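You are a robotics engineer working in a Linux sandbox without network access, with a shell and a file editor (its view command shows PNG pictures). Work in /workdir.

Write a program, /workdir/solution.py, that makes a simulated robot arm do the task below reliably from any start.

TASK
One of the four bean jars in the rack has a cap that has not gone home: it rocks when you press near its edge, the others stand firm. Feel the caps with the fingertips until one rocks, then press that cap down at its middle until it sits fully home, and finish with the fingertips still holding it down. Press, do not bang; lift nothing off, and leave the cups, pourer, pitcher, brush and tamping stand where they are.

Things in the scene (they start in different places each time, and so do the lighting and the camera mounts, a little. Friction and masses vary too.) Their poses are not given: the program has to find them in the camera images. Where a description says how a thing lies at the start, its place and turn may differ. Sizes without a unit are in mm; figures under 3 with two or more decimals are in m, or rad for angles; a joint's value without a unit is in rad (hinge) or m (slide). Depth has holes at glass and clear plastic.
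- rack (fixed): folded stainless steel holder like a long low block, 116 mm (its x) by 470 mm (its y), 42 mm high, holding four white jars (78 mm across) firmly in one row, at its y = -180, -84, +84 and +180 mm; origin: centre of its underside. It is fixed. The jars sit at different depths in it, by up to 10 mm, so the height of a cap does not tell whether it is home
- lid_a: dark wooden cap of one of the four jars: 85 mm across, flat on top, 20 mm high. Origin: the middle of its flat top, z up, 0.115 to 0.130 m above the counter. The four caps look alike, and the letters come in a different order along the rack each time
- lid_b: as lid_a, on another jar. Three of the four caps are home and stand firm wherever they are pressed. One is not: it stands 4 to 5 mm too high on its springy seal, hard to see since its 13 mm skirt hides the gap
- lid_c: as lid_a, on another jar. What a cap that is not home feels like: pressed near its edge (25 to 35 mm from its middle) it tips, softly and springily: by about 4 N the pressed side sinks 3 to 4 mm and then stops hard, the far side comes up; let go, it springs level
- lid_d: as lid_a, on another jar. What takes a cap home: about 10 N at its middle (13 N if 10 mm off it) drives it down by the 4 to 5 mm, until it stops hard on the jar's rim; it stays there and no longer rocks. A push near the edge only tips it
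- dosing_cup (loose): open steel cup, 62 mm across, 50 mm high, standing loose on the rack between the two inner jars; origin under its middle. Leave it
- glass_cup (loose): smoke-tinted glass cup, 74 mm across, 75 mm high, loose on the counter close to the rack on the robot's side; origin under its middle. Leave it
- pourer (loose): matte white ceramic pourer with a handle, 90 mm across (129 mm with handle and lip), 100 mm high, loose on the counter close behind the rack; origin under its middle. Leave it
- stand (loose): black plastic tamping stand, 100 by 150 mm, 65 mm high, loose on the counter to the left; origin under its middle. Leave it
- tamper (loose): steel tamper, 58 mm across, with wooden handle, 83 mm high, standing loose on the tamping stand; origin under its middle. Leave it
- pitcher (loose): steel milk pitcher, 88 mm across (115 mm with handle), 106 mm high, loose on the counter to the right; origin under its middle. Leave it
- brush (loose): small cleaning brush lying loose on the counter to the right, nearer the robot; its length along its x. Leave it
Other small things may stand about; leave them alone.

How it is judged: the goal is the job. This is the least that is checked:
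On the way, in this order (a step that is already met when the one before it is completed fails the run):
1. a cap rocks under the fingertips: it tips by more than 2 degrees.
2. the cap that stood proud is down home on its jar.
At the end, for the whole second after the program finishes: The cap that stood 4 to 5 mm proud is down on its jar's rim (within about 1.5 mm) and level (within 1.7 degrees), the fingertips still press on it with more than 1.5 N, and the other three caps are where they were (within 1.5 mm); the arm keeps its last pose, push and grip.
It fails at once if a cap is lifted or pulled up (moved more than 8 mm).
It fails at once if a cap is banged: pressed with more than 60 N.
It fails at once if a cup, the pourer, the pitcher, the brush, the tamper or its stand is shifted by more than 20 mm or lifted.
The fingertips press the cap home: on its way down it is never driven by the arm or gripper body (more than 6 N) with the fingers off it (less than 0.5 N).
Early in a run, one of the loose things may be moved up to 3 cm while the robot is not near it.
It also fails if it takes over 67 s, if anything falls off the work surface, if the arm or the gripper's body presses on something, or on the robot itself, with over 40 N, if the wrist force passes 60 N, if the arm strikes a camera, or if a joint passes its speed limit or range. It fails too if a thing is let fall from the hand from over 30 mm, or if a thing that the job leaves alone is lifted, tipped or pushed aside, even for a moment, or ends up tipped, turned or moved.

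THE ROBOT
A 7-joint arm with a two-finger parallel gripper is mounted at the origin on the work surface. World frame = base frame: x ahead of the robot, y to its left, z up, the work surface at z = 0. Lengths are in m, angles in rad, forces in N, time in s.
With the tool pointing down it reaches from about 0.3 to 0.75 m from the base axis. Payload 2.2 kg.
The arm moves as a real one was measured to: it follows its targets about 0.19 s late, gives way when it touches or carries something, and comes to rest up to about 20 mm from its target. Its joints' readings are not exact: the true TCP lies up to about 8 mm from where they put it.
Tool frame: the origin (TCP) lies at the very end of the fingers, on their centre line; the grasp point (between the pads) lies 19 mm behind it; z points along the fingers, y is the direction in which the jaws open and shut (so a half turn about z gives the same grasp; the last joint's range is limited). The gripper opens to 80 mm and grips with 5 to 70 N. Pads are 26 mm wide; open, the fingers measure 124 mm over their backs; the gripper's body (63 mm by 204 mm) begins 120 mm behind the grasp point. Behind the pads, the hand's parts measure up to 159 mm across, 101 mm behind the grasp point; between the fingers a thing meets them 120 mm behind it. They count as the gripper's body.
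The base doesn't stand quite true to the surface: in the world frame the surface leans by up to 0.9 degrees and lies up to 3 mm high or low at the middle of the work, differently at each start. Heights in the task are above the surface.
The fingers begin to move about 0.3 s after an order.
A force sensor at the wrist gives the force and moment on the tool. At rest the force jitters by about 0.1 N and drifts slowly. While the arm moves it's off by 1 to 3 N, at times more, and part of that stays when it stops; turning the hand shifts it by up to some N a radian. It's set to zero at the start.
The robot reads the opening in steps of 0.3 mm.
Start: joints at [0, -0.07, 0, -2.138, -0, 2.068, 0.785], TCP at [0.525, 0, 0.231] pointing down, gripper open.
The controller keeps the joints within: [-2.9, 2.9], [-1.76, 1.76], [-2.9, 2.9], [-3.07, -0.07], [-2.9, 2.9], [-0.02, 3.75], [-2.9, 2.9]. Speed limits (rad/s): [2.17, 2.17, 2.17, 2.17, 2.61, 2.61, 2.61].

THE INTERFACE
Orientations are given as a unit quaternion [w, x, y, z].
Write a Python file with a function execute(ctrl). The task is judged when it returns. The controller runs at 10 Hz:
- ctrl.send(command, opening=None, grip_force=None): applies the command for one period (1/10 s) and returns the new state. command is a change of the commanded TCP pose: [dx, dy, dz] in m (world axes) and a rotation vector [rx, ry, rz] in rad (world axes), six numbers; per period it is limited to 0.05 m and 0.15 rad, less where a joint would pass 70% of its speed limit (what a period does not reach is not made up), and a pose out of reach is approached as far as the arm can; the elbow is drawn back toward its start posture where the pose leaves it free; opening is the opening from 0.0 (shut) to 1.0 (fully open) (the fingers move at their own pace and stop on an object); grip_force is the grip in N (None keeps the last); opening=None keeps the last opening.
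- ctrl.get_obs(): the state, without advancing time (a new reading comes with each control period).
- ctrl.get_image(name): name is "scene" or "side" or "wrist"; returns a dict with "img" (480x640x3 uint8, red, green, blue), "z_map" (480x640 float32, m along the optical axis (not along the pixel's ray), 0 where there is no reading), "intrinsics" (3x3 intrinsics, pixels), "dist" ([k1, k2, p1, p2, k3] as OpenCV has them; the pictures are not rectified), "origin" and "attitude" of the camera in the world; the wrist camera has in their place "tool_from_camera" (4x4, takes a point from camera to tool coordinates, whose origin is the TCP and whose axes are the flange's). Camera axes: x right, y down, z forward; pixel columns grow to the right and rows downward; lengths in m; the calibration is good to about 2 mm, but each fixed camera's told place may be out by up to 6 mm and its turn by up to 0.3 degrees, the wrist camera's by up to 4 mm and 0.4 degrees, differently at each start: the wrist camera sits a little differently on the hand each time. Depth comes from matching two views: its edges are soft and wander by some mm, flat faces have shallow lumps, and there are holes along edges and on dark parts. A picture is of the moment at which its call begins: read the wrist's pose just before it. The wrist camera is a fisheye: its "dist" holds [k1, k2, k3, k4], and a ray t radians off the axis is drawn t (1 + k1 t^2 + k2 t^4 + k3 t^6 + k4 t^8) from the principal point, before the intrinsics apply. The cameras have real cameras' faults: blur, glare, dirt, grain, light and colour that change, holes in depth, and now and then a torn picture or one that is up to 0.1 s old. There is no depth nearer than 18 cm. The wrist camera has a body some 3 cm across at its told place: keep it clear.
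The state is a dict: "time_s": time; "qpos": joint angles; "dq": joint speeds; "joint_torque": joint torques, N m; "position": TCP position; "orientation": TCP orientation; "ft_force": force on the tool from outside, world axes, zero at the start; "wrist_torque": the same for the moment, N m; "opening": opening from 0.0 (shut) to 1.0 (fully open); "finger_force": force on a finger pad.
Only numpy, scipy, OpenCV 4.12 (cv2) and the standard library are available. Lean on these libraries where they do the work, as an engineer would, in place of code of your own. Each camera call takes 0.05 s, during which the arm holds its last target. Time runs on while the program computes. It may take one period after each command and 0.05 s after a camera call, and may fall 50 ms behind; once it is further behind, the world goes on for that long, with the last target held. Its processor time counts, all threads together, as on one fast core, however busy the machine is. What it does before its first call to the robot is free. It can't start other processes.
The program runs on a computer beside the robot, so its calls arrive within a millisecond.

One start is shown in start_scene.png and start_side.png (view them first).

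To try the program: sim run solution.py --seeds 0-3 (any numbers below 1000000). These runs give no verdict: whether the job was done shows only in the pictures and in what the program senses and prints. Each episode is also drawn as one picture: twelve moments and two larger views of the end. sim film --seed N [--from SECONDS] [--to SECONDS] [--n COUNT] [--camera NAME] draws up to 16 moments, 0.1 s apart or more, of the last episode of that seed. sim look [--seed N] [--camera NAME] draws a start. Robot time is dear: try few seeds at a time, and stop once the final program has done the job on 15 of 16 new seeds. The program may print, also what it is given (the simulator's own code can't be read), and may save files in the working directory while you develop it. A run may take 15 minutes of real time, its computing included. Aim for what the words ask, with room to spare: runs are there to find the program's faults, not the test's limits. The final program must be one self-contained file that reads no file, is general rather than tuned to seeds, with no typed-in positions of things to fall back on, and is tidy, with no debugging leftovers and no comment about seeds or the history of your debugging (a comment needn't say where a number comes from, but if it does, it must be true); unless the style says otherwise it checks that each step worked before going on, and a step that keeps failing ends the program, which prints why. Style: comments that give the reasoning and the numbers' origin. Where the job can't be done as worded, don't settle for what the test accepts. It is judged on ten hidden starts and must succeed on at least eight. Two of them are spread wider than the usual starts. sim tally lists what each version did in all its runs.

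View /workdir/start_scene.png

View /workdir/start_side.png

```bash
cd /workdir; ls -la; sim --help; sim run --help; sim look --help; python3 -c "import matplotlib; print(1)"; nproc
```

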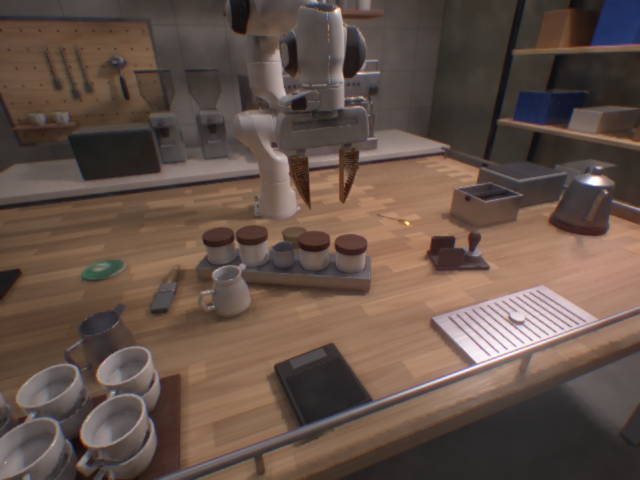

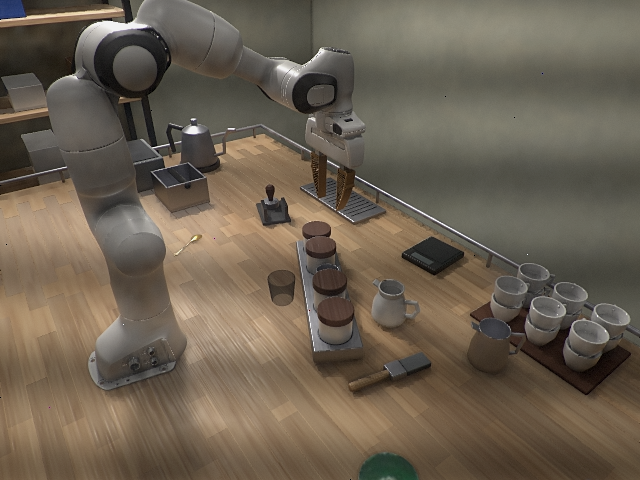

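```text
total 772
drwxr-xr-x  3 agent agent   4096 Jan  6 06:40 .
drwxr-xr-x 23 root  root    4096 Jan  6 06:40 ..
drwxr-xr-x  2 agent agent   4096 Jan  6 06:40 pics
-rw-r--r--  1 agent agent 340304 Jan  1  1970 start_scene.png
-rw-r--r--  1 agent agent 431653 Jan  1  1970 start_side.png
usage: sim [-h] {run,look,film,tally} ...

positional arguments:
  {run,look,film,tally}

options:
  -h, --help            show this help message and exit
usage: sim run [-h] [--seeds SEEDS] [--film] program

positional arguments:
  program

options:
  -h, --help     show this help message and exit
  --seeds SEEDS
  --film
usage: sim look [-h] [--seed SEED] [--camera CAMERA]

options:
  -h, --help       show this help message and exit
  --seed SEED
  --camera CAMERA
4
Traceback (most recent call last):
  File "<string>", line 1, in <module>
    import matplotlib; print(1)
    ^^^^^^^^^^^^^^^^^
ModuleNotFoundError: No module named 'matplotlib'
```

```bash
cd /workdir; mkdir -p dev; cat > dev/cap.py <<'E'
import numpy as np, pickle, time, os
def execute(ctrl):
    o=ctrl.get_obs(); print(o)
    D={'o':o}
    for n in ('scene','side','wrist'):
        D[n]=ctrl.get_image(n)
        print(n,{k:v for k,v in D[n].items() if k not in('img','z_map')})
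    for i in range(25):
        o=ctrl.send([-0.015,0,0.01,0,0,0] if i<6 else [0]*6,opening=0.0)
        print(round(o['time_s'],2),np.round(o['position'],4),np.round(o['ft_force'],2),o['opening'])
    D['o2']=o; D['wrist2']=ctrl.get_image('wrist')
    pickle.dump(D,open('/workdir/dev/c_%d.pkl'%(time.time()*1000),'wb'))
E
sim run dev/cap.py --seeds 0; ls dev pics
```

```text
seed 0: ran (4.0 s)
  peaks (forces smoothed over 0.04 s; joint_speed as a share of its limit): {'wrist_N': 1.25, 'joint_speed': 0.27}
  printed:
    {'time_s': 0.0, 'qpos': array([-2.65884594e-06, -6.29854136e-02,  5.50553052e-06, -2.13757129e+00,
           -1.09566319e-07,  2.06767139e+00,  7.85005277e-01]), 'dq': array([-0.00331778, -0.00143363, -0.00251616, -0.00037922,  0.0014122 ,
            0.00489715,  0.00085896]), 'joint_torque': array([ -0.24729461, -28.91660507,  -0.30443743,  23.29923149,
             0.56058993,   2.56325723,   0.0661893 ]), 'position': array([5.24403014e-01, 1.42505537e-06, 2.27540280e-01]), 'orientation': array([ 2.35360932e-07,  9.99994024e-01, -1.19510959e-06, -3.45723779e-03]), 'ft_force': array([0., 0., 0.]), 'wrist_torque': array([-0.00185138, -0.00119754, -0.00278477]), 'finger_force': 0.0, 'opening': 1.0013043478260868}
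    scene {'intrinsics': array([[332.17777778,   0.        , 319.5       ],
           [  0.        , 332.17777778, 239.5       ],
           [  0.        ,   0.        ,   1.        ]]), 'dist': array([ 0.001 , -0.0002,  0.    ,  0.    ,  0.    ]), 'origin': array([ 1.17471859, -0.24110592,  0.5555018 ]), 'attitude': array([-0.39891907,  0.7118319 ,  0.50800817, -0.27583803])}
    side {'intrinsics': array([[463.11333333,   0.        , 319.70666667],
           [  0.        , 462.91333333, 245.06      ],
           [  0.        ,   0.        ,   1.        ]]), 'dist': array([-7.390e-03, -5.318e-02, -5.800e-04,  2.000e-05,  3.621e-02]), 'origin': array([-0.14993106, -0.88327254,  0.80097926]), 'attitude': array([-0.45523762,  0.8338263 , -0.27354868,  0.15054409])}
    wrist {'intrinsics': array([[419.3,   0. , 319.5],
           [  0. , 419. , 239.5],
           [  0. ,   0. ,   1. ]]), 'dist': array([-0.012,  0.   ,  0.   ,  0.   ]), 'tool_from_camera': array([[ 7.61279988e-04, -9.74640249e-01, -2.23776239e-01,
             6.39892078e-02],
           [ 9.99999648e-01,  8.20864715e-04, -1.73244800e-04,
             2.15696980e-03],
           [ 3.52541374e-04, -2.23776029e-01,  9.74640531e-01,
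            -1.85273204e-01],
           [ 0.00000000e+00,  0.00000000e+00,  0.00000000e+00,
             1.00000000e+00]])}
    0.25 [0.5244 0.     0.2275] [-0.02 -0.08 -0.03] 1.0013043478260868
    0.35 [ 0.524  -0.      0.2283] [ 0.9   0.86 -0.14] 1.0013043478260868
    0.45 [ 0.5183 -0.      0.2324] [ 1.3   0.21 -0.2 ] 1.0013043478260868
    0.55 [0.5071 0.     0.2412] [ 0.38  0.67 -2.21] 0.9236521739130433
    0.65 [ 0.4929 -0.      0.2533] [-0.23  1.64 -0.12] 0.8051304347826086
    0.75 [ 0.4772 -0.      0.2662] [-2.22 -1.24  0.89] 0.6825217391304348
    0.85 [ 0.4612 -0.      0.2782] [-0.35 -1.4   0.51] 0.5558260869565217
    0.95 [ 0.4495 -0.      0.2873] [-1.53 -0.84  0.01] 0.4332173913043478
    1.05 [ 0.4437 -0.      0.2909] [-0.66  0.23  0.81] 0.31060869565217386
    1.15 [0.441  0.     0.2901] [-0.09  0.14 -0.03] 0.18391304347826085
    1.25 [0.4396 0.     0.2883] [-0.2   0.07 -0.26] 0.061304347826086944
    1.35 [0.4389 0.     0.2874] [-0.19  0.15 -0.43] 0.00817391304347826
    1.45 [0.4388 0.     0.2873] [-0.05  0.03 -0.01] 0.00408695652173913
    1.55 [ 0.4388 -0.      0.2873] [ 0.03  0.08 -0.04] 0.00408695652173913
    1.65 [0.4388 0.     0.2873] [ 0.04  0.23 -0.04] 0.00408695652173913
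    1.75 [0.4388 0.     0.2873] [ 0.21  0.14 -0.13] 0.00408695652173913
    1.85 [0.4388 0.     0.2873] [ 0.11  0.25 -0.16] 0.00408695652173913
    1.95 [0.4388 0.     0.2873] [ 0.16  0.14 -0.04] 0.00408695652173913
    2.05 [ 0.4388 -0.      0.2873] [ 0.06  0.06 -0.17] 0.00408695652173913
    2.15 [0.4388 0.     0.2873] [ 0.06  0.18 -0.2 ] 0.00408695652173913
    2.25 [ 0.4388 -0.      0.2873] [ 0.01  0.19 -0.14] 0.00408695652173913
    2.35 [0.4388 0.     0.2873] [ 0.08  0.08 -0.06] 0.00408695652173913
    2.45 [ 0.4388 -0.      0.2873] [ 0.03  0.22 -0.16] 0.00408695652173913
    2.55 [ 0.4388 -0.      0.2873] [ 0.08  0.12 -0.23] 0.00408695652173913
    2.65 [ 0.4388 -0.      0.2873] [ 0.15  0.16 -0.18] 0.00408695652173913
seed 0 drawn, picture: /workdir/pics/film_1_0.png
1 run
dev:
c_1799217672310.pkl
cap.py

pics:
film_1_0.png
```

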